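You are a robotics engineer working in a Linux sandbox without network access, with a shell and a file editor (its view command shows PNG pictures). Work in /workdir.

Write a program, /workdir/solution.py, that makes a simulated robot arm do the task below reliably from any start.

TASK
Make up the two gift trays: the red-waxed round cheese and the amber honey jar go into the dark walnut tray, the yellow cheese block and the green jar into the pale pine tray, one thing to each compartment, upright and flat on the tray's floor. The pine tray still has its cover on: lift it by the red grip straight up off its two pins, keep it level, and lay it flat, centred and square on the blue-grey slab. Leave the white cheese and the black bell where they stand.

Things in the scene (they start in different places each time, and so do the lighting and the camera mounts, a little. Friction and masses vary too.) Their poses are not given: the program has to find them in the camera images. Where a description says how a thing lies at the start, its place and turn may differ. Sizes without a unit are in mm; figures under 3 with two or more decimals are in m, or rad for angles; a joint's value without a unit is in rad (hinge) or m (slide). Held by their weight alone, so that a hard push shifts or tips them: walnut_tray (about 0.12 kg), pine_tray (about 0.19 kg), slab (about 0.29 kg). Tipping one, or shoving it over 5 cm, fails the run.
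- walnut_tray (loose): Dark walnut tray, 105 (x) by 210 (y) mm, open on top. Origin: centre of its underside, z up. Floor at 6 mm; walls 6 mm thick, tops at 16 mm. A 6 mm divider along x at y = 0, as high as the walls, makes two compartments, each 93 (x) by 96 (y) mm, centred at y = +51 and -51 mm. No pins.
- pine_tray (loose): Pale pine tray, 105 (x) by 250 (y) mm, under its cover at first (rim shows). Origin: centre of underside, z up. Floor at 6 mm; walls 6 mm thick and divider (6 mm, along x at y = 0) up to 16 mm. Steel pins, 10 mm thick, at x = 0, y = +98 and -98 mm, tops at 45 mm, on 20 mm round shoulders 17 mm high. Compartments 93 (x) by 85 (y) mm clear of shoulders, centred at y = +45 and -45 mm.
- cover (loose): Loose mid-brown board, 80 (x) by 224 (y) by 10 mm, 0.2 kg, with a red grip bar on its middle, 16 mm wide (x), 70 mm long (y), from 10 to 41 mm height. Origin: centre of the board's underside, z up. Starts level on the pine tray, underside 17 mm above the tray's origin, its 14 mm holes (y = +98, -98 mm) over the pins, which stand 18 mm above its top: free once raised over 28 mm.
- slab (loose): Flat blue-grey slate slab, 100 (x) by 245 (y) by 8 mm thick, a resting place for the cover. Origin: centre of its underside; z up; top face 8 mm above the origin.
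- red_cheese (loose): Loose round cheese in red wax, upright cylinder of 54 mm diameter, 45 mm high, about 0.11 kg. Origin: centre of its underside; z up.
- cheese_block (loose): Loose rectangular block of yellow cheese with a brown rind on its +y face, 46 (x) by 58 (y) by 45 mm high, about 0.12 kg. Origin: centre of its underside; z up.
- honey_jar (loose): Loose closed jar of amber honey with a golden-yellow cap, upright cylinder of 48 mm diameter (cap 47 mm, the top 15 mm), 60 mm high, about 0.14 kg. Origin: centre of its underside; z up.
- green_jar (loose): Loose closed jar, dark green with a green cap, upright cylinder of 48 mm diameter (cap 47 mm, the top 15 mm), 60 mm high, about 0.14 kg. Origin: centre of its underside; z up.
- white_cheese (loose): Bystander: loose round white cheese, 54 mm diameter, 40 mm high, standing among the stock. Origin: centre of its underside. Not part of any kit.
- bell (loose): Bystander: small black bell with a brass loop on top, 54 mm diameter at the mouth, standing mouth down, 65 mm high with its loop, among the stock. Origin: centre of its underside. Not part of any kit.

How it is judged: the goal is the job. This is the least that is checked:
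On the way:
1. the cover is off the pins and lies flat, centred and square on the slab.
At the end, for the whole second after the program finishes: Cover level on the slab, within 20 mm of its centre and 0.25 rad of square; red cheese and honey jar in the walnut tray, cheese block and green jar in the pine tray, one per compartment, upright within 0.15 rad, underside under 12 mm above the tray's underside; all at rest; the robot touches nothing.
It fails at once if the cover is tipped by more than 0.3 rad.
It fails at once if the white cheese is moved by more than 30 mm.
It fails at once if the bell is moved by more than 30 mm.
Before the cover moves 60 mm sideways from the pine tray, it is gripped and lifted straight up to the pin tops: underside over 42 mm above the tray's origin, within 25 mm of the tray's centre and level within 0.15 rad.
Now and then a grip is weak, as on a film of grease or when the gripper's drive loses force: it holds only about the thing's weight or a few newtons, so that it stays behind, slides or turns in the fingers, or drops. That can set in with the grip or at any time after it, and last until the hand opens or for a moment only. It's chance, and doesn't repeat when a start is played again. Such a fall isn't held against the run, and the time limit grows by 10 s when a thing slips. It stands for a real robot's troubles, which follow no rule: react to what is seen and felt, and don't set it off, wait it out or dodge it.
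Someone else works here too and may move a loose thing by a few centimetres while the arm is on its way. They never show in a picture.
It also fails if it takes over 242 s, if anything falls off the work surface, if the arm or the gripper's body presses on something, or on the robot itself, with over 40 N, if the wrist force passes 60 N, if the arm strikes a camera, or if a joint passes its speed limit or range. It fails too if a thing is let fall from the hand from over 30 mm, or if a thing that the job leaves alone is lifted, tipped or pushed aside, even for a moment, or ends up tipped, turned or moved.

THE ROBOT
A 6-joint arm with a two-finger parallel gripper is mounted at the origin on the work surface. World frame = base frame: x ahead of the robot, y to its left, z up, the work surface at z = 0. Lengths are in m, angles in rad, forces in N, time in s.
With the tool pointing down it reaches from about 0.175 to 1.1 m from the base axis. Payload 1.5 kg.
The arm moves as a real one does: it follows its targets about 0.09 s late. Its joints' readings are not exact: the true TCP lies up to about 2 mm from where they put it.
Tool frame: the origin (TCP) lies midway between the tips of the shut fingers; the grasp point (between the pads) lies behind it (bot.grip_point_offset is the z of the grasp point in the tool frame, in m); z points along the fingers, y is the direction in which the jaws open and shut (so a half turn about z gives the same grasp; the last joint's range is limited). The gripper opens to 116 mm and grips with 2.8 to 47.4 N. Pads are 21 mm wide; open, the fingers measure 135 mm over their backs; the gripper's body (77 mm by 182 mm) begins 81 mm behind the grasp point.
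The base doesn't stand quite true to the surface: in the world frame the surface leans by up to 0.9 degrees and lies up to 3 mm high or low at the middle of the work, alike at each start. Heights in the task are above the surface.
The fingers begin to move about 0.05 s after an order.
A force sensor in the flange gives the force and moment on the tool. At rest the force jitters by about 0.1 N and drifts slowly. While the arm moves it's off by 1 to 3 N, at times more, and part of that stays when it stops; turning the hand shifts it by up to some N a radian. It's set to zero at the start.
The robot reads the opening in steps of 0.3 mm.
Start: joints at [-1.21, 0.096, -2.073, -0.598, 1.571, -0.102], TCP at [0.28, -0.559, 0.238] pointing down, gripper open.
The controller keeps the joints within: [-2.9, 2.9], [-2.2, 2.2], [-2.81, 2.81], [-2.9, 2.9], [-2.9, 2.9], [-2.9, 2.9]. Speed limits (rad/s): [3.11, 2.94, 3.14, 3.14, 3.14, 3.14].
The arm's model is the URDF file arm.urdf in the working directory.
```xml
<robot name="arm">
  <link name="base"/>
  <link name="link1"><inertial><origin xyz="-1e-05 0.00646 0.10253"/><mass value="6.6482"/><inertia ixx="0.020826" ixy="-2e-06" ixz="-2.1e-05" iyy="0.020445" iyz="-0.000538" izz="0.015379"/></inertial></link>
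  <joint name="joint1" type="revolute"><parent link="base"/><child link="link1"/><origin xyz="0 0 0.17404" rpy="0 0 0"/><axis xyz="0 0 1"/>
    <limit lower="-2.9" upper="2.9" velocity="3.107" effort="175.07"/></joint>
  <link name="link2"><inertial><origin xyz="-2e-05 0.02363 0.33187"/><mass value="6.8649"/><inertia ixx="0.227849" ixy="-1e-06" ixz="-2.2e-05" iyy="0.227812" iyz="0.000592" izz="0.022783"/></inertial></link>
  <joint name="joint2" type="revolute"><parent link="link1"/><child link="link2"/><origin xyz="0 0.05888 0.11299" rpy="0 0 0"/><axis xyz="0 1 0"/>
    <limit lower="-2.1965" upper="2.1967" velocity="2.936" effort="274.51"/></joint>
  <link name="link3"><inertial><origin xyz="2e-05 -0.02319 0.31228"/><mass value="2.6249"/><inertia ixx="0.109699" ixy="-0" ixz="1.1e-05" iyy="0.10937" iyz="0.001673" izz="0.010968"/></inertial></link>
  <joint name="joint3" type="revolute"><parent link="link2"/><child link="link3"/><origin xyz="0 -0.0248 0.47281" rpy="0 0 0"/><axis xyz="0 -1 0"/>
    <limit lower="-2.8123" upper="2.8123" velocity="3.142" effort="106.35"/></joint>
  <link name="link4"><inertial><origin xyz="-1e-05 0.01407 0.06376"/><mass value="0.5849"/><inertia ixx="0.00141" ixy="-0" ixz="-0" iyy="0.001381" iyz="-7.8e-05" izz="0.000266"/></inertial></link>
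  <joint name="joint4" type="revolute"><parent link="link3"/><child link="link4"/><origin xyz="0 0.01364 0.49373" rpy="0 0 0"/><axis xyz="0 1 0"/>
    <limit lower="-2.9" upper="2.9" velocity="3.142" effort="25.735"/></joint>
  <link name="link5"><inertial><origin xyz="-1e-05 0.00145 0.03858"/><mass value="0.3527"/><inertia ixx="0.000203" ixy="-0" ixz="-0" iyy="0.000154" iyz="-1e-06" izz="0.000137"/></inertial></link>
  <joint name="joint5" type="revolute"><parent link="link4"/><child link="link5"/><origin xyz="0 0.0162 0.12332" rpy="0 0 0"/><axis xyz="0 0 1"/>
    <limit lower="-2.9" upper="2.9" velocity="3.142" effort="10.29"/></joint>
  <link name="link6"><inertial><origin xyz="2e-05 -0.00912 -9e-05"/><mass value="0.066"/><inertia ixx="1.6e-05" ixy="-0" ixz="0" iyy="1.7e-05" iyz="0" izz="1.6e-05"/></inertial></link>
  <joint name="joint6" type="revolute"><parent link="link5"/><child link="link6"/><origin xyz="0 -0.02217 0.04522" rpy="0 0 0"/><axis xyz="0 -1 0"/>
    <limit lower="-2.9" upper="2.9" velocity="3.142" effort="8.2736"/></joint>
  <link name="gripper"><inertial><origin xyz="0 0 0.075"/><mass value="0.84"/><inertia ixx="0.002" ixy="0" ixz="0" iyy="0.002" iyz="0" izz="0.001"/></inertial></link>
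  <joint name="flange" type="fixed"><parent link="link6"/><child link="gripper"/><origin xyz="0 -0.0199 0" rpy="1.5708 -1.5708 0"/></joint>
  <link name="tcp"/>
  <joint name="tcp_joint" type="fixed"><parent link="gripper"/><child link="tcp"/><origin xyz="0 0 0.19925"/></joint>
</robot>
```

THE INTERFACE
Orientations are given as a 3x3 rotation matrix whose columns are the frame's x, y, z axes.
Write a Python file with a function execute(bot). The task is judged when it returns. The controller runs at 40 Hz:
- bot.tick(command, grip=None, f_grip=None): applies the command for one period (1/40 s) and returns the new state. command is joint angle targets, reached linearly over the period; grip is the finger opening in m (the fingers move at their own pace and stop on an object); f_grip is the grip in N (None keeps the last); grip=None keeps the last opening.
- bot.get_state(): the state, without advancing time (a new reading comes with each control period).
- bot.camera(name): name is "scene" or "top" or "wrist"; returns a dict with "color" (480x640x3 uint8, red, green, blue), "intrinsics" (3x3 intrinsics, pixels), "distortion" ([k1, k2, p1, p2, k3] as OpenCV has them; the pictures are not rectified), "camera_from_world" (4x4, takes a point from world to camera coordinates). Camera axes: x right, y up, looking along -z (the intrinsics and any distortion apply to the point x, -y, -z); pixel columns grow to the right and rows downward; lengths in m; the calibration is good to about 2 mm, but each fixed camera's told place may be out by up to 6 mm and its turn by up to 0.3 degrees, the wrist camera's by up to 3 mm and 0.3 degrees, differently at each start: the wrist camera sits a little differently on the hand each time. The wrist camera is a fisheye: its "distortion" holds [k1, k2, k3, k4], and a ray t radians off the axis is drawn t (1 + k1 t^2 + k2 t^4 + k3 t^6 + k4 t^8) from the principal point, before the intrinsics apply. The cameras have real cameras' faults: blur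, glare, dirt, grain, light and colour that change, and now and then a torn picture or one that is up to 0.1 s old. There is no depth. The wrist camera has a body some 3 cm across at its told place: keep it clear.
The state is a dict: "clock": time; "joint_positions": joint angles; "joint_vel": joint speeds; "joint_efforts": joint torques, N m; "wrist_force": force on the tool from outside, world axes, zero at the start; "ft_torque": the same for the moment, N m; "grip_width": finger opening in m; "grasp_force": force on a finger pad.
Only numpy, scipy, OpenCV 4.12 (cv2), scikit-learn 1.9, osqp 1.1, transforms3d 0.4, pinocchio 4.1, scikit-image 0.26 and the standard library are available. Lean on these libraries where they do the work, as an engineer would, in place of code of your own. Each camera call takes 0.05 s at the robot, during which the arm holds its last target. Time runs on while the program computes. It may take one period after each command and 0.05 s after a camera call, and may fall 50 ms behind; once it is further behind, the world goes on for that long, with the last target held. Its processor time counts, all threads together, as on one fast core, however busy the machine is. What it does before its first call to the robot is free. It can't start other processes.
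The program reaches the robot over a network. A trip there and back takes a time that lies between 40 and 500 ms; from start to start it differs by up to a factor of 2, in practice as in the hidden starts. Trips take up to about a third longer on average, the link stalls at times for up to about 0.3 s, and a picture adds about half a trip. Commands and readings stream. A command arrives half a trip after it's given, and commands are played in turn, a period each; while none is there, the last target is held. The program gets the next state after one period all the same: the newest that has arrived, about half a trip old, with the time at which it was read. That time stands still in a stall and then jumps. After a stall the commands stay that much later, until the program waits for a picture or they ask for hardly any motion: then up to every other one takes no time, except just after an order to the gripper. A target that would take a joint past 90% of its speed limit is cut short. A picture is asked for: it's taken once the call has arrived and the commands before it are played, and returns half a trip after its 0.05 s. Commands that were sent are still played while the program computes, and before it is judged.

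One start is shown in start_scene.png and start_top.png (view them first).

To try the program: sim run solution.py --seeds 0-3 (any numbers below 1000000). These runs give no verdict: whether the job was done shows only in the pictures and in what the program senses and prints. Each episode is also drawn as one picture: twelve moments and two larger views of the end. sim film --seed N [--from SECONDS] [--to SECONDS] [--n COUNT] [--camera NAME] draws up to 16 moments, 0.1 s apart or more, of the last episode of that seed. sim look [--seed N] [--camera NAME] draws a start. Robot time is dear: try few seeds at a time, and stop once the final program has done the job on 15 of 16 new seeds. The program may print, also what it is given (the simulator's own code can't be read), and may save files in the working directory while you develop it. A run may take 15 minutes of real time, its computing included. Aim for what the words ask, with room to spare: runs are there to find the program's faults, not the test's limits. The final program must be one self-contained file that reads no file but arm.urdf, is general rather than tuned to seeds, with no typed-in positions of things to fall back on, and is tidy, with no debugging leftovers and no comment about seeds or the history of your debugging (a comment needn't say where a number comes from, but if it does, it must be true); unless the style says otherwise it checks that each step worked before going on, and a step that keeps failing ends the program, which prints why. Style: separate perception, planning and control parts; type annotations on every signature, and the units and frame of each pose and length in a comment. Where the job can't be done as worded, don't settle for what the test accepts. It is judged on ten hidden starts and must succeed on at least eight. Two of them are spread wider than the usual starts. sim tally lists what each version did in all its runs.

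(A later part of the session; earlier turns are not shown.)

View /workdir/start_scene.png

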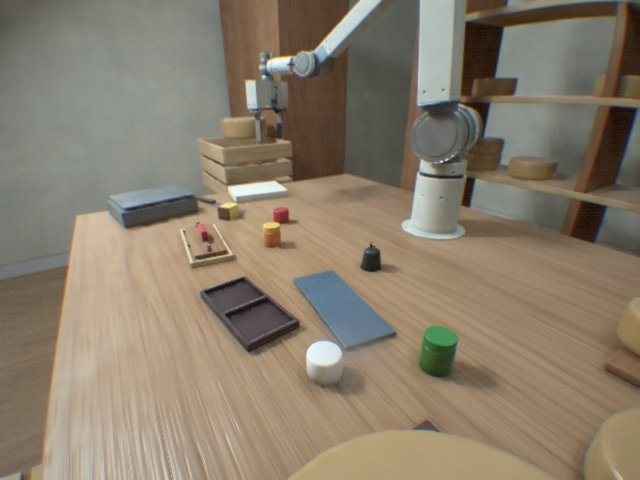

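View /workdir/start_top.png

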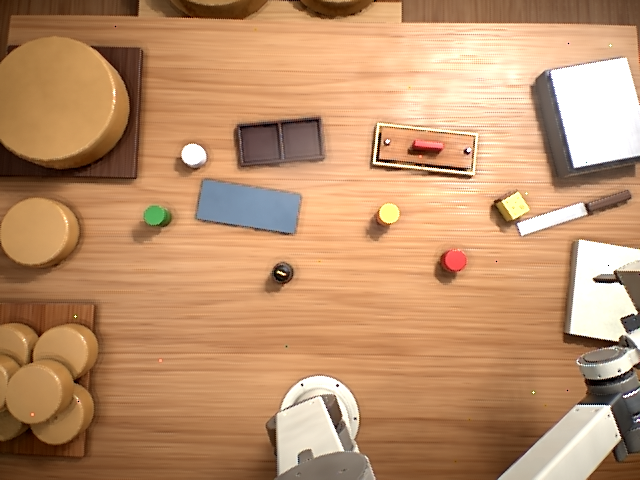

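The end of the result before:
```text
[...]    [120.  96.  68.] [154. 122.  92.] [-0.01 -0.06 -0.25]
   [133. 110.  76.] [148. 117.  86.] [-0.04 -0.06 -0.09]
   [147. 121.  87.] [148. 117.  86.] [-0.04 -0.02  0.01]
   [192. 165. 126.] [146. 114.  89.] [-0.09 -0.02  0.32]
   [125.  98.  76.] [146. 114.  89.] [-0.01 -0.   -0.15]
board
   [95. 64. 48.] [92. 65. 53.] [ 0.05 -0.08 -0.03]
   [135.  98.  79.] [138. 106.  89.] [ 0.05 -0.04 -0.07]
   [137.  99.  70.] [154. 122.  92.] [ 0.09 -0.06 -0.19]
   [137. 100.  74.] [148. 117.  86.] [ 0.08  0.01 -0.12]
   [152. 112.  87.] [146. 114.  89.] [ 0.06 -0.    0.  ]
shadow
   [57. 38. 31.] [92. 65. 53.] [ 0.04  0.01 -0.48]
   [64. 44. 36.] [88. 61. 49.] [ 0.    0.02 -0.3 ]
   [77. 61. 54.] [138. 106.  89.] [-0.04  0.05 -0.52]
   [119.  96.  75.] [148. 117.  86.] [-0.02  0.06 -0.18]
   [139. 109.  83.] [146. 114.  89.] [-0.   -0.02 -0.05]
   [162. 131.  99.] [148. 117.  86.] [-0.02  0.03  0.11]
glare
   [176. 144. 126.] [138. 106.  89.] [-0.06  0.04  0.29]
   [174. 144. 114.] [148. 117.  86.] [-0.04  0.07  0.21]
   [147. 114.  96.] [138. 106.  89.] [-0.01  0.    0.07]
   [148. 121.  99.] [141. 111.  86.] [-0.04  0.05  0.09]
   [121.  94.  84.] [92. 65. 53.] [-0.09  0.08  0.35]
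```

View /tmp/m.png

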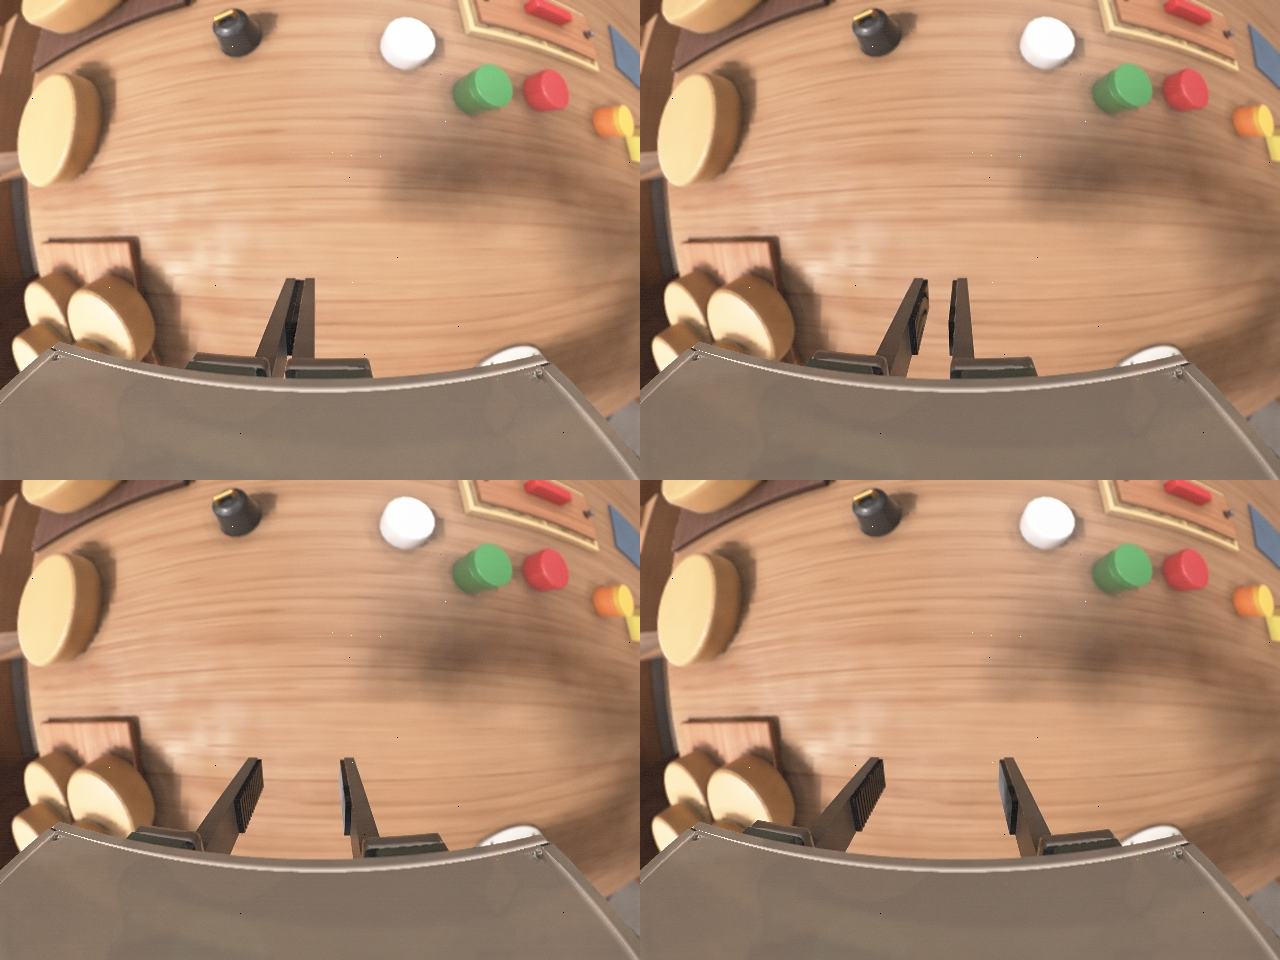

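```bash
cd /workdir && cat > dev/p1_head.py <<'E'
"""Make up two gift trays with a six-joint arm and its wrist camera.

Parts: the things' models, perception, planning, control, and the job that ties them together.

Units are m, rad, N and s unless a comment says otherwise. Frames:
  base   the robot's world frame.
  bench  the base frame, leant and shifted so that the work surface is z = 0.
  tool   origin between the finger tips, z along the fingers, y along the jaws' travel.
  thing  origin at the centre of a thing's underside, z up.
A Pose is (x, y, z, yaw, lean_x, lean_y) in the bench frame: a turn about z, then a lean given as
a rotation vector. A hand pose with no lean points straight down. A Frame is a 4x4 transform.
"""
from __future__ import annotations

from collections.abc import Callable, Iterable, Sequence
from dataclasses import dataclass, field, replace
from itertools import product
from typing import Any

import cv2
import numpy as np
import pinocchio as pin
from scipy.optimize import differential_evolution
from scipy.spatial.transform import Rotation

Array = np.ndarray
Pose = np.ndarray
Frame = np.ndarray
Colour = tuple[float, float, float]


class Failure(Exception):
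    """The job cannot go on; the message says why."""


class Setback(Exception):
    """One try at a step did not work; the step may be tried again."""


# ======================================================================================
# Geometry and the things' models
# ======================================================================================

FLIP = np.diag([1.0, -1.0, -1.0, 1.0])  # half turn about x


def make_pose(x: float = 0.0, y: float = 0.0, z: float = 0.0, yaw: float = 0.0,
              lean_x: float = 0.0, lean_y: float = 0.0) -> Pose:
    return np.array([x, y, z, yaw, lean_x, lean_y], float)


def frame_of(pose: Pose) -> Frame:
    """Bench-from-thing transform of one pose, or of each pose in a stack."""
    poses = np.atleast_2d(pose)
    zeros = np.zeros((len(poses), 2))
    lean = Rotation.from_rotvec(np.c_[poses[:, 4:], zeros[:, 0]])
    frames = np.tile(np.eye(4), (len(poses), 1, 1))
    frames[:, :3, :3] = (lean * Rotation.from_rotvec(np.c_[zeros, poses[:, 3]])).as_matrix()
    frames[:, :3, 3] = poses[:, :3]
    return frames.reshape(pose.shape[:-1] + (4, 4))


def pose_of(frame: Frame) -> Pose:
    """The pose of a bench-from-thing transform."""
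    axis = np.cross([0.0, 0.0, 1.0], frame[:3, 2])
    lean = axis * np.arctan2(np.linalg.norm(axis), frame[2, 2]) / max(np.linalg.norm(axis), 1e-9)
    turn = Rotation.from_rotvec(-lean).as_matrix() @ frame[:3, :3]
    return np.r_[frame[:3, 3], np.arctan2(turn[1, 0], turn[0, 0]), lean[:2]]


def tool_frame(hand: Pose) -> Frame:
    """Bench-from-tool transform of a hand pose."""
    return frame_of(hand) @ FLIP


def transform(frame: Frame, points: Array) -> Array:
    """Points (N, 3) through one transform or a stack of them."""
    return points @ np.swapaxes(frame[..., :3, :3], -1, -2) + frame[..., None, :3, 3]


def wrap(angle: float, period: float = 2 * np.pi) -> float:
    return (angle + period / 2) % period - period / 2


def tilt(pose: Pose) -> float:
    return float(np.linalg.norm(pose[4:]))


def along(starts: Array, ends: Array, spacing: float) -> tuple[Array, Array]:
    """Points spread along line segments, and the piece of segment each one stands for."""
    spans = ends - starts
    counts = np.maximum(1, np.round(np.linalg.norm(spans, axis=1) / spacing)).astype(int)
    places = np.concatenate([np.arange(count) + 0.5 for count in counts])
    pieces = np.repeat(spans / counts[:, None], counts, axis=0)
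    return np.repeat(starts, counts, axis=0) + pieces * places[:, None], pieces


@dataclass(frozen=True, eq=False)
class Prism:
    """A convex solid between two level outlines: (N, 3) corners, anticlockwise, thing frame, m."""
    bottom: Array
    top: Array

    def edges(self, eye: Array) -> tuple[Array, Array]:
        """Starts and ends of the edges that show from the point `eye` (thing frame)."""
        next_bottom, next_top = np.roll(self.bottom, -1, 0), np.roll(self.top, -1, 0)
        normals = np.cross(next_bottom - self.bottom, self.top - self.bottom)
        side = np.sum(normals * (eye - self.bottom), axis=1) > 0
        top, bottom = side | (eye[2] > self.top[0, 2]), side | (eye[2] < self.bottom[0, 2])
        is_round = len(self.top) > 4
        upright = side ^ np.roll(side, 1) if is_round else side | np.roll(side, 1)
        return (np.vstack([self.top[top], self.bottom[bottom], self.bottom[upright]]),
                np.vstack([next_top[top], next_bottom[bottom], self.top[upright]]))

    def skin(self) -> Array:
        """Points along both outlines."""
        return np.vstack([np.vstack([ring, along(ring, np.roll(ring, -1, 0), 0.015)[0]])
                          for ring in (self.bottom, self.top)])


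def box(size_x: float, size_y: float, low: float, high: float, y: float = 0.0) -> Prism:
    corners = np.array([[1, 1], [-1, 1], [-1, -1], [1, -1]]) * [size_x / 2, size_y / 2] + [0, y]
    return Prism(np.c_[corners, np.full(4, low)], np.c_[corners, np.full(4, high)])


def drum(diameter: float, height: float, top_diameter: float | None = None) -> Prism:
    angles = np.linspace(0, 2 * np.pi, 36, endpoint=False)
    circle = np.c_[np.cos(angles), np.sin(angles)] / 2
    return Prism(np.c_[circle * diameter, np.zeros(36)],
                 np.c_[circle * (top_diameter or diameter), np.full(36, height)])


@dataclass(frozen=True, eq=False)
class Thing:
    """What is known of a thing beforehand. Lengths are in m, in the thing's frame."""
    name: str
    size: tuple[float, float, float]   # overall x, y, z
    solids: tuple[Prism, ...]          # the first one's top face is searched for, and gripped
    colours: tuple[Colour, ...]        # of that face, plain and under glare; see `colour_features`
    rim_only: bool = False             # the middle of that face may be hollow or covered
    grip_height: float = 0.0           # finger tips above the underside
    compartment_y: float = 0.0         # compartments are centred at plus and minus this

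    @property
    def is_round(self) -> bool:
        return len(self.solids[0].top) > 4

    def colour_spots(self) -> Array:
        """Points of the top face that should show the thing's colour."""
        outline = self.solids[0].top
        if self.rim_only:
            inset = outline - np.sign(outline) * [0.003, 0.003, 0.0]
            return along(inset, np.roll(inset, -1, 0), 0.012)[0]
        ring = along(outline, np.roll(outline, -1, 0), 0.012)[0][::3 if self.is_round else 1]
        return np.vstack([ring * [scale, scale, 1.0] for scale in (0.4, 0.75)])


WALNUT_TRAY = Thing("walnut tray", (0.105, 0.210, 0.016),
                    (box(0.105, 0.210, 0, 0.016), box(0.093, 0.096, 0.016, 0.016, 0.051),
                     box(0.093, 0.096, 0.016, 0.016, -0.051)),
                    ((-0.05, 0.2, -0.7), (-0.17, 0.23, 0.0)), rim_only=True, compartment_y=0.051)
PINE_TRAY = Thing("pine tray", (0.105, 0.250, 0.016),
                  (box(0.105, 0.250, 0, 0.016), box(0.093, 0.238, 0.016, 0.016)),
                  ((-0.1, -0.08, 0.35),), rim_only=True, compartment_y=0.045)
SLAB = Thing("slab", (0.100, 0.245, 0.008), (box(0.100, 0.245, 0, 0.008),),
             ((-0.42, 0.42, -0.15), (-0.3, 0.3, 0.2)), rim_only=True)
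COVER = Thing("cover", (0.080, 0.224, 0.041),
              (box(0.016, 0.070, 0.010, 0.041), box(0.080, 0.224, 0, 0.010)),
              ((0.85, 0.2, -0.3), (0.6, 0.22, -0.15), (0.3, 0.22, 0.1)), grip_height=0.019)
RED_CHEESE = Thing("red cheese", (0.054, 0.054, 0.045), (drum(0.054, 0.045),),
                   ((0.85, 0.2, -0.4), (0.55, 0.24, -0.1), (0.25, 0.22, 0.15)), grip_height=0.020)
CHEESE_BLOCK = Thing("cheese block", (0.046, 0.058, 0.045), (box(0.046, 0.058, 0, 0.045),),
                     ((-0.14, -0.4, 0.25), (-0.2, -0.15, 0.55)), grip_height=0.020)
HONEY_JAR = Thing("honey jar", (0.048, 0.048, 0.060), (drum(0.048, 0.060, 0.047),),
                  ((0.0, -0.5, 0.15), (-0.02, -0.3, 0.3), (-0.1, -0.08, 0.6)), grip_height=0.023)
GREEN_JAR = Thing("green jar", (0.048, 0.048, 0.060), (drum(0.048, 0.060, 0.047),),
                  ((-0.9, -0.3, -0.4), (-0.7, -0.18, -0.2), (-0.5, 0.0, 0.1)), grip_height=0.023)
WHITE_CHEESE = Thing("white cheese", (0.054, 0.054, 0.040), (drum(0.054, 0.040),),
                     ((-0.24, 0.24, 0.65),))
BELL = Thing("bell", (0.054, 0.054, 0.065), (drum(0.054, 0.046, 0.036),),
             ((0.0, 0.0, -1.5), (-0.15, 0.17, -0.9)))

KITS = {RED_CHEESE: WALNUT_TRAY, HONEY_JAR: WALNUT_TRAY,
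        CHEESE_BLOCK: PINE_TRAY, GREEN_JAR: PINE_TRAY}
BYSTANDERS = (WHITE_CHEESE, BELL)
THINGS = (WALNUT_TRAY, PINE_TRAY, SLAB, COVER, *KITS, *BYSTANDERS)

TRAY_FLOOR = 0.006                     # above a tray's underside
COVER_SEAT = 0.017                     # cover's underside above the pine tray's
PIN_Y, PIN_TOP, PIN_RADIUS = 0.098, 0.045, 0.005  # pine tray's frame
WORK_AREA = np.array([[0.20, -0.62], [0.85, 0.62]])  # bench frame: lowest and highest (x, y)

# The hand, tool frame.
PAD_WIDTH, FINGER_THICKNESS, FULL_OPENING = 0.021, 0.010, 0.116
BODY = box(0.077, 0.182, -0.170, -0.0925)
CAMERA_AHEAD = 0.075                   # wrist camera along the tool's x


E
cat > dev/p2_perc.py <<'E'
# ======================================================================================
# Perception: match each thing's edges and colour in wrist pictures
# ======================================================================================

WOOD: tuple[Colour, ...] = ((0.0, 0.0, 0.0), (0.02, 0.0, -0.5), (-0.05, 0.08, 0.2))
COLOUR_SPREAD = np.array([0.11, 0.11, 0.35], np.float32)
EDGE_WEIGHTS = np.array([2.0, 2.0, 1.0], np.float32)  # hue counts more: shadows have little
COLOUR_SHARE = 0.3                     # of a match's score; the rest is for its edges
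MAP_CELL = 0.003                       # m per pixel of a top-down map
GOOD_SCORE = 0.5


def colour_features(rgb: Array, wood: Array) -> Array:
    """Log ratios (red/green, blue/green, brightness), each less the bench wood's own."""
    logs = np.log((rgb + 6.0) / (wood + 6.0), dtype=np.float32)
    return cv2.transform(logs, np.array([[1, -1, 0], [0, -1, 1], [1 / 3, 1 / 3, 1 / 3]]))


def colour_match(features: Array, colours: Sequence[Colour]) -> Array:
    """0 to 1: how much more the features look like one of `colours` than like the bench."""
    def likeness(options: Sequence[Colour]) -> Array:
        gaps = [((features - np.float32(option)) / COLOUR_SPREAD) ** 2 @ np.ones(3, np.float32)
                for option in options]
        return np.exp(-0.5 * np.min(gaps, axis=0))
    own = likeness(colours)
    return own / (own + likeness(WOOD) + 0.05)


def edge_field(features: Array, half_strength: float) -> Array:
    """Per pixel, edge strength (0 to 1) times cosine and sine of twice the gradient's angle."""
    smooth = cv2.GaussianBlur(features * EDGE_WEIGHTS, (0, 0), 0.8)
    dx = cv2.Sobel(smooth, cv2.CV_32F, 1, 0, scale=1 / 8)
    dy = cv2.Sobel(smooth, cv2.CV_32F, 0, 1, scale=1 / 8)
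    xx, yy, xy = (term @ np.ones(3, np.float32) for term in (dx * dx, dy * dy, dx * dy))
    size = np.sqrt(xx + yy) + 1e-6
    return np.dstack([xx - yy, 2 * xy]) / (size * (size + half_strength))[..., None]


def edge_pattern(tangents: Array) -> Array:
    """What `edge_field` shows on edges with these 2D tangents, weighted by their lengths."""
    u, v = tangents[..., 0], tangents[..., 1]
    return np.stack([v * v - u * u, -2 * u * v], -1) / (np.hypot(u, v)[..., None] + 1e-9)


def sample(image: Array, pixels: Array) -> Array:
    """Image values at a 2D array of (column, row) places; zero outside."""
    return cv2.remap(image, pixels.astype(np.float32), None, cv2.INTER_LINEAR)


class View:
    """One wrist picture, ready for matching."""

    def __init__(self, picture: dict[str, Array], camera: Frame, tool: Frame,
                 opening: float) -> None:
        """`camera`: bench-from-camera, looking along +z with y down; `tool`: bench-from-tool."""
        self.intrinsics, self.distortion = picture["intrinsics"], picture["distortion"]
        self.eye, self.from_bench, self.tool = camera[:3, 3], np.linalg.inv(camera), tool
        self.clear = np.zeros(picture["color"].shape[:2], np.uint8)  # 1 where nothing is in the way
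        self.clear[3:-3, 3:-3] = 1
        self.hide(BODY, tool)
        for side in (-1, 1):
            finger_y = side * (opening + FINGER_THICKNESS) / 2
            carriage_y = side * (opening / 2 + 0.016)
            self.hide(box(PAD_WIDTH, FINGER_THICKNESS, -0.085, 0.0, finger_y), tool)
            self.hide(box(0.040, 0.034, -0.093, -0.078, carriage_y), tool)
        rgb = cv2.medianBlur(picture["color"], 3).astype(np.float32)
        grid = self.project(map_points(WORK_AREA[0], WORK_AREA[1], 0.0)[::4, ::4])
        wood = np.median(sample(rgb, grid)[sample(self.clear, grid) > 0], axis=0)
        self.features = colour_features(rgb, wood)
        self.edges = edge_field(self.features, 0.04)

    def project(self, points: Array) -> Array:
        """Bench points (..., 3) to fisheye pixels (..., 2)."""
        rays = points @ self.from_bench[:3, :3].T + self.from_bench[:3, 3]
        radius = np.hypot(rays[..., 0], rays[..., 1]) + 1e-9
        angle = np.arctan2(radius, rays[..., 2])
        bent = np.minimum(angle, 1.4)
        drawn = angle * np.polyval(np.r_[self.distortion[3::-1], 1.0], bent * bent)
        return (rays[..., :2] * (drawn / radius)[..., None] * np.diag(self.intrinsics)[:2]
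                + self.intrinsics[:2, 2])

    def hide(self, solid: Prism, frame: Frame) -> None:
        """Leave out of all matching the pixels that a solid covers."""
        faces = [np.array([solid.bottom[i - 1], solid.bottom[i], solid.top[i], solid.top[i - 1]])
                 for i in range(4)] if len(solid.top) == 4 else []
        outlines = [np.insert(points := along(face, np.roll(face, -1, 0), 0.005)[0], 0, face[0], 0)
                    for face in faces]
        pixels = [self.project(transform(frame, points)).astype(np.int32)
                  for points in outlines + [solid.skin()[:0]]][:-1]
        if not pixels:
            pixels = [cv2.convexHull(self.project(transform(frame, solid.skin())).astype(np.int32))]
        for outline in pixels:
            cv2.fillPoly(self.clear, [outline], 0)
            cv2.polylines(self.clear, [outline], True, 0, 15)


def map_points(low: Array, high: Array, height: float) -> Array:
    """A level grid of bench points: columns run along x, rows along y."""
    x, y = np.meshgrid(np.arange(low[0], high[0], MAP_CELL), np.arange(low[1], high[1], MAP_CELL))
    return np.dstack([x, y, np.full_like(x, height)])


@dataclass(frozen=True)
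class Match:
    pose: Pose
    score: float                       # 0 to 1
    seen: float                        # share of the outline that is in view


def propose(view: View, thing: Thing, guess: Pose, reach: float, turn: float,
            count: int) -> list[Pose]:
    """Likeliest level poses within `reach` and `turn` of a guess, from a top-down map."""
    face = thing.solids[0].top
    half = int(np.linalg.norm(face[0, :2]) / MAP_CELL) + 2
    margin = reach + half * MAP_CELL
    points = map_points(guess[:2] - margin, guess[:2] + margin, guess[2] + face[0, 2])
    pixels = view.project(points)
    clear, features = sample(view.clear, pixels), sample(view.features, pixels)
    edges = cv2.GaussianBlur(edge_field(features, 0.06) * clear[..., None], (0, 0), 0.8)
    layers = [*cv2.split(edges), colour_match(features, thing.colours) * clear]

    rings = [solid.top for solid in thing.solids if solid.top[0, 2] == face[0, 2]]
    outline, tangents = along(np.vstack(rings), np.vstack([np.roll(r, -1, 0) for r in rings]),
                              MAP_CELL)
    spots = thing.colour_spots()
    step = 2.5 * MAP_CELL / np.linalg.norm(face[0, :2])
    turns = [0.0] if thing.is_round else np.linspace(-turn, turn, 2 * int(turn / step + 1) + 1)
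    scores = []
    for yaw in guess[3] + np.asarray(turns):
        rotation = frame_of(make_pose(yaw=yaw))[:2, :3]
        pattern = edge_pattern(tangents @ rotation.T) / np.linalg.norm(tangents, axis=1).sum()
        parts = ((outline, pattern[:, 0]), (outline, pattern[:, 1]),
                 (spots, COLOUR_SHARE / len(spots)))
        score = 0.0
        for layer, (places, weights) in zip(layers, parts):
            kernel = np.zeros((2 * half + 1, 2 * half + 1), np.float32)
            columns, rows = np.round(places @ rotation.T / MAP_CELL).astype(int).T + half
            np.add.at(kernel, (rows, columns), weights)
            score = score + cv2.matchTemplate(layer, kernel, cv2.TM_CCORR)
        scores.append(score)

    centres = points[half:-half, half:-half, :2]
    best, best_turn = np.max(scores, axis=0), np.argmax(scores, axis=0)
    best[np.any((centres < WORK_AREA[0]) | (centres > WORK_AREA[1]), axis=2)] = -1
    poses = []
    for _ in range(count):
        peak = np.unravel_index(np.argmax(best), best.shape)
        poses.append(make_pose(*centres[peak], guess[2], guess[3] + turns[best_turn[peak]]))
        best[np.linalg.norm(centres - centres[peak], axis=2) < 0.025] = -1
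    return poses


class Matcher:
    """Scores poses of a thing, near a guess, against one view."""

    def __init__(self, view: View, thing: Thing, guess: Pose) -> None:
        frame = frame_of(guess)
        eye = transform(np.linalg.inv(frame), view.eye[None])[0]
        starts, ends = (np.vstack(part) for part in zip(*(s.edges(eye) for s in thing.solids)))
        points, tangents = along(starts, ends, max(0.004, thing.size[1] / 25))
        spots = thing.colour_spots()
        shows, spot_shows = (sample(view.clear, view.project(transform(frame, p))[None])[0] > 0
                             for p in (points, spots))
        self.view, self.thing = view, thing
        self.seen = float(shows.mean()) if spot_shows.any() else 0.0
        self.points, self.tangents, self.spots = points[shows], tangents[shows], spots[spot_shows]

    def score(self, poses: Array) -> Array:
        frames, project = frame_of(poses), self.view.project
        starts = project(transform(frames, self.points - self.tangents / 2))
        ends = project(transform(frames, self.points + self.tangents / 2))
        found = sample(self.view.edges, (starts + ends) / 2) * edge_pattern(ends - starts)
        edges = found.sum(axis=(1, 2)) / np.linalg.norm(ends - starts, axis=2).sum(axis=1)
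        features = sample(self.view.features, project(transform(frames, self.spots)))
        colour = colour_match(features, self.thing.colours).mean(axis=1)
        return (1 - COLOUR_SHARE) * edges + COLOUR_SHARE * colour


def refine(view: View, thing: Thing, guess: Pose, freedom: Array) -> Match:
    """The best pose among guess + s @ freedom: one row of pose changes per s in [-1, 1]."""
    matcher = Matcher(view, thing, guess)
    if matcher.seen < 0.25:
        return Match(guess, 0.0, matcher.seen)
    freedom = freedom[np.any(freedom != 0, axis=1)]
    result = differential_evolution(
        lambda shares: -matcher.score(guess + shares.T @ freedom), [(-1, 1)] * len(freedom),
        x0=np.zeros(len(freedom)), popsize=14, maxiter=8 * len(freedom), tol=0.004, polish=False,
        vectorized=True, updating="deferred", rng=0)
    return Match(guess + result.x @ freedom, float(-result.fun), matcher.seen)


def level_freedom(thing: Thing, rise: float = 0.004) -> Array:
    """The small moves left open to a thing that stands level near a known place."""
    yaw = 0.0 if thing.is_round else 0.012 / np.linalg.norm(thing.solids[0].top[0, :2])
    return np.diag([0.008, 0.008, rise, min(yaw, 0.2), 0.0, 0.0])


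def search(view: View, thing: Thing, guess: Pose, reach: float, turn: float,
           count: int = 1) -> list[Match]:
    """Matches for a level thing within `reach` and `turn` of a guess, best first."""
    matches = [refine(view, thing, pose, level_freedom(thing))
               for pose in propose(view, thing, guess, reach, turn, count)]
    return sorted(matches, key=lambda match: -match.score)


E
cat > dev/viz.py <<'E'
import numpy as np,cv2
def draw(S,img,view,thing,pose,col=(0,255,0),txt=None,k=2):
    fr=S.frame_of(pose); eye=S.transform(np.linalg.inv(fr),view.eye[None])[0]
    for s in thing.solids:
        a,b=s.edges(eye); p,_=S.along(a,b,0.005)
        for u in view.project(S.transform(fr,p)): cv2.circle(img,tuple(int(round(x*k+(k-1)/2)) for x in u),1,col,-1)
    if txt:
        u=view.project(pose[None,:3])[0]*k; cv2.putText(img,txt,(int(u[0])-30,int(u[1])),0,0.5,(255,255,0),1)
def base(pic,view,k=2):
    img=pic['color'][...,::-1].copy(); img[view.clear==0]//=2
    return cv2.resize(img,None,fx=k,fy=k)
E
cat > dev/t1.py <<'E'
import sys,pickle,time,numpy as np,cv2
sys.path.insert(0,'dev'); sys.path.insert(0,'/tmp'); cv2.setNumThreads(1)
open('/tmp/S.py','w').write(open('dev/p1_head.py').read()+open('dev/p2_perc.py').read())
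import S,viz,arm0
np.set_printoptions(precision=3,suppress=True)
B=S.frame_of(S.make_pose(0,0,0.0007,0,-0.004,0.004))
for h in 'e4ca09 4baa47 44ff0d 041e2d'.split():
    o=pickle.load(open(f'dev/col_{h}.pkl','rb')); ims=[]; R={}
    for i in (2,3,4,5):
        c=o[i]; t=time.time()
        v=S.View(c,np.linalg.inv(B)@np.linalg.inv(c['camera_from_world'])@S.FLIP,np.linalg.inv(B)@arm0.fk(c['q']),0.116)
        t1=time.time(); img=viz.base(c,v,2)
        for th in S.THINGS:
            m=S.search(v,th,S.make_pose(*v.eye[:2],0.017*(th is S.COVER)),0.28,np.pi/2,2)
            R.setdefault(th.name,[]).append(m)
            if m[0].score>0.45: viz.draw(S,img,v,th,m[0].pose,txt=f'{th.name} {m[0].score:.2f}')
        print(t1-t,time.time()-t1); ims.append(img)
    for k,v in R.items(): print(f'{k:13}',' | '.join(f'{m[0].score:.2f} {m[1].score:.2f} '+' '.join(f'{x*1000:4.0f}' for x in m[0].pose[:3]) for m in v))
    cv2.imwrite(f'/tmp/{h}.png',np.vstack([np.hstack([i[:760] for i in ims[:2]]),np.hstack([i[:760] for i in ims[2:]])]))
E
OMP_NUM_THREADS=1 python3 dev/t1.py
```

```text
0.08310842514038086 2.5418384075164795
0.04021143913269043 2.3698766231536865
0.03244972229003906 2.533395767211914
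0.030649662017822266 2.6179263591766357
walnut tray   0.45 0.40  688 -601   -2 | 0.55 0.51  623   87   -4 | 0.75 0.57  501  293   -2 | 0.77 0.62  499  295   -3
pine tray     0.74 0.58  585 -170   -0 | 0.75 0.50  584 -171    0 | 0.48 0.36  625  108   -4 | 0.49 0.40  497  274   -1
slab          0.54 0.38  582 -172    4 | 0.87 0.65  628  107   -4 | 0.87 0.61  628  105   -4 | 0.52 0.43  501  279    2
cover         0.70 0.55  585 -171   21 | 0.72 0.01  585 -171   16 | 0.42 0.15  453   81   14 | 0.19 0.13  583  423   15
red cheese    0.34 0.30  407 -384   -4 | 0.82 0.52  437   67   -4 | 0.83 0.49  436   63   -4 | 0.44 0.42  382  345   -4
honey jar     0.60 0.57  411 -380    4 | 0.60 0.53  481  -70   -4 | 0.80 0.52  384  225   -2 | 0.81 0.48  381  228   -3
cheese block  0.72 0.23  407 -380   -4 | 0.26 0.25  442   57    4 | 0.48 0.25  390  227    1 | 0.43 0.25  379  221    2
green jar     0.85 0.33  483  -65   -4 | 0.88 0.53  481  -70   -4 | 0.52 0.46  389  341    4 | 0.53 0.47  381  228   -4
white cheese  0.36 0.35  395 -612    4 | 0.56 0.56  436   68   -4 | 0.80 0.57  382  343   -4 | 0.75 0.39  379  347   -4
bell          0.70 0.43  442 -190   -4 | 0.66 0.46  441 -194   -3 | 0.36 0.34  468  223   -2 | 0.37 0.27  480  268    4
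0.0328669548034668 2.672574043273926
0.0322725772857666 2.5493202209472656
0.02964615821838379 2.56063175201416
0.028977394104003906 2.5004005432128906
walnut tray   0.55 0.52  676 -191   -4 | 0.56 0.55  682 -151   -4 | 0.61 0.44  475  344    0 | 0.71 0.39  474  346   -2
pine tray     0.58 0.48  532  -70    1 | 0.73 0.48  532  -72    2 | 0.34 0.33  477  324    4 | 0.46 0.36  478  359   -1
slab          0.83 0.58  683 -168   -4 | 0.83 0.60  683 -172   -3 | 0.37 0.36  479  323    4 | 0.50 0.40  480  362    0
cover         0.63 0.50  532  -70   18 | 0.73 0.57  532  -72   15 | 0.32 0.02  463  149   13 | 0.04 0.02  583  422   13
red cheese    0.45 0.32  478 -281   -4 | 0.75 0.43  453  134   -4 | 0.78 0.27  454  128   -4 | 0.38 0.29  322  254   -4
honey jar     0.54 0.47  478 -283   -4 | 0.55 0.46  477 -291   -4 | 0.46 0.43  356  347    4 | 0.79 0.53  335  256   -4
cheese block  0.23 0.18  479 -287   -4 | 0.35 0.26  478 -299   -4 | 0.67 0.21  345  347   -4 | 0.71 0.47  344  349   -3
green jar     0.82 0.41  478 -283   -4 | 0.83 0.46  477 -291   -4 | 0.43 0.20  455  138   -2 | 0.51 0.27  335  256   -4
white cheese  0.49 0.34  478 -280   -4 | 0.74 0.51  381  -57   -4 | 0.53 0.29  454  126   -4 | 0.39 0.36  319  254   -4
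bell          0.67 0.43  409 -361    3 | 0.33 0.18  476 -289    4 | 0.33 0.30  515  261   -4 | 0.34 0.16  456  256    1
0.030690908432006836 2.4734203815460205
0.040007829666137695 2.930056571960449
0.04015469551086426 2.7961223125457764
0.04391932487487793 2.378777027130127
walnut tray   0.76 0.56  468 -331   -2 | 0.58 0.58  653  -42   -4 | 0.30 0.30  652   65   -4 | 0.44 0.32  636  251   -0
pine tray     0.47 0.41  653  -63   -4 | 0.57 0.46  631  234   -4 | 0.65 0.46  631  232    0 | 0.64 0.38  634  232   -1
slab          0.83 0.54  654  -62   -0 | 0.87 0.66  657  -60   -4 | 0.53 0.38  639  230   -1 | 0.52 0.33  640  235    3
cover         0.11 0.07  613 -576   13 | 0.72 0.58  631  234   14 | 0.75 0.57  631  233   17 | 0.77 0.56  634  233   16
red cheese    0.42 0.38  459 -114   -4 | 0.48 0.46  457  219   -4 | 0.48 0.32  457  221   -4 | 0.43 0.21  461  222   -4
honey jar     0.78 0.56  547  -88   -4 | 0.79 0.53  547  -92   -3 | 0.49 0.42  458  227    3 | 0.49 0.20  464  225    1
cheese block  0.52 0.29  549  -81   -4 | 0.72 0.41  499   -6   -4 | 0.45 0.23  499   24    3 | 0.22 0.20  462  217    3
green jar     0.84 0.50  459 -117   -4 | 0.81 0.42  459 -121   -4 | 0.49 0.35  458  227    3 | 0.49 0.20  464  225    1
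white cheese  0.42 0.37  459 -113   -1 | 0.80 0.47  456  223   -4 | 0.80 0.35  457  220   -4 | 0.79 0.23  459  219   -4
bell          0.33 0.27  460 -117    4 | 0.39 0.35  455 -133   -3 | 0.68 0.18  396  373   -3 | 0.61 0.29  398  372   -4
0.028269290924072266 2.4419338703155518
0.03824639320373535 2.505056381225586
0.027779102325439453 2.478043794631958
0.03652453422546387 2.6767635345458984
walnut tray   0.57 0.57  554 -309   -4 | 0.69 0.54  501  250   -3 | 0.75 0.47  501  251    3 | 0.79 0.47  501  254    1
pine tray     0.50 0.35  556 -327   -2 | 0.69 0.49  639   42    0 | 0.59 0.40  639   41    4 | 0.54 0.37  500  233    3
slab          0.87 0.65  557 -326   -1 | 0.47 0.41  554 -304    4 | 0.48 0.41  639   33    3 | 0.58 0.38  502  237    4
cover         0.11 0.09  598 -101   16 | 0.75 0.06  638   42   20 | 0.73 0.59  640   39   17 | 0.09 0.07  583  424   14
red cheese    0.58 0.52  465  -70   -3 | 0.87 0.59  464  -73   -4 | 0.48 0.29  485   24   -3 | 0.24 0.16  345  271    1
honey jar     0.58 0.52  415 -374   -3 | 0.61 0.55  484   24    3 | 0.55 0.41  352  276    4 | 0.53 0.18  354  273    1
cheese block  0.45 0.26  360 -271    4 | 0.31 0.30  480  184    4 | 0.62 0.22  343  276   -1 | 0.71 0.34  347  275   -2
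green jar     0.86 0.49  415 -374   -4 | 0.59 0.55  484   24    4 | 0.40 0.29  484   44    4 | 0.26 0.18  354  273   -0
white cheese  0.63 0.55  464  -64   -4 | 0.87 0.59  484   26   -3 | 0.80 0.31  485   24    2 | 0.24 0.18  344  271    4
bell          0.43 0.39  407 -378    3 | 0.37 0.24  462  -77    4 | 0.66 0.31  380  408    2 | 0.64 0.42  379  411   -3
```

View /tmp/041e2d.png

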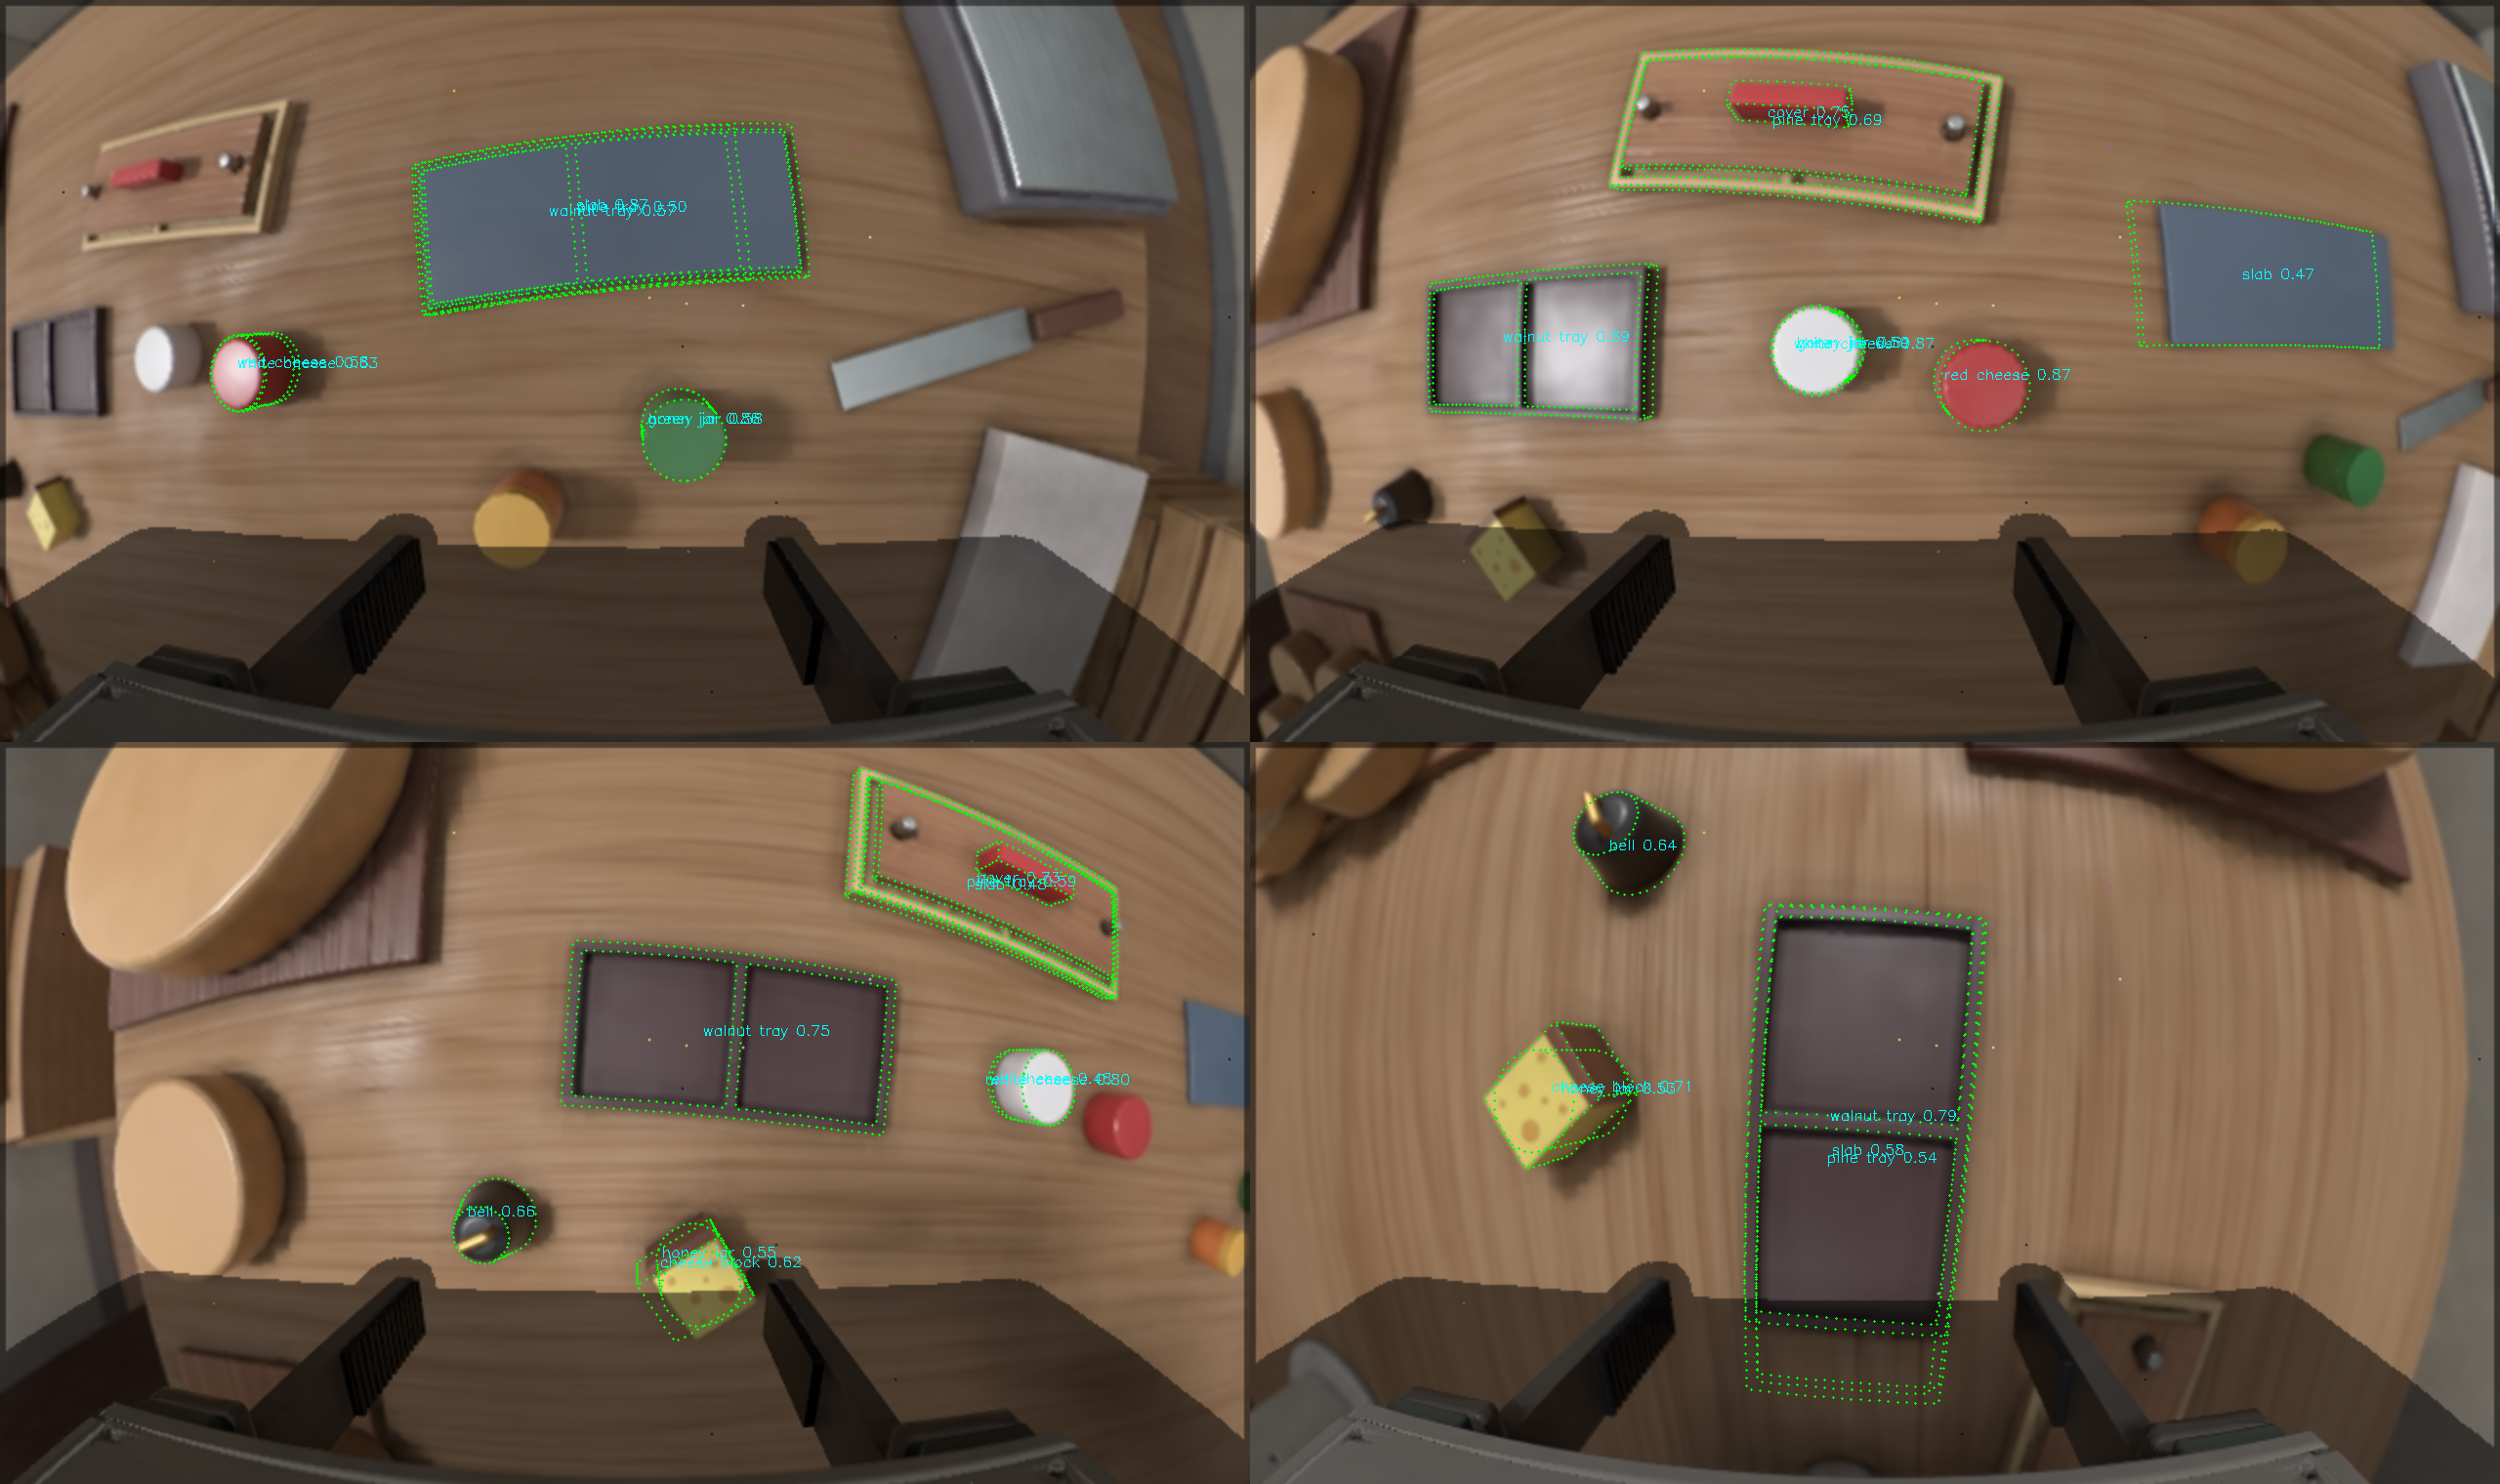

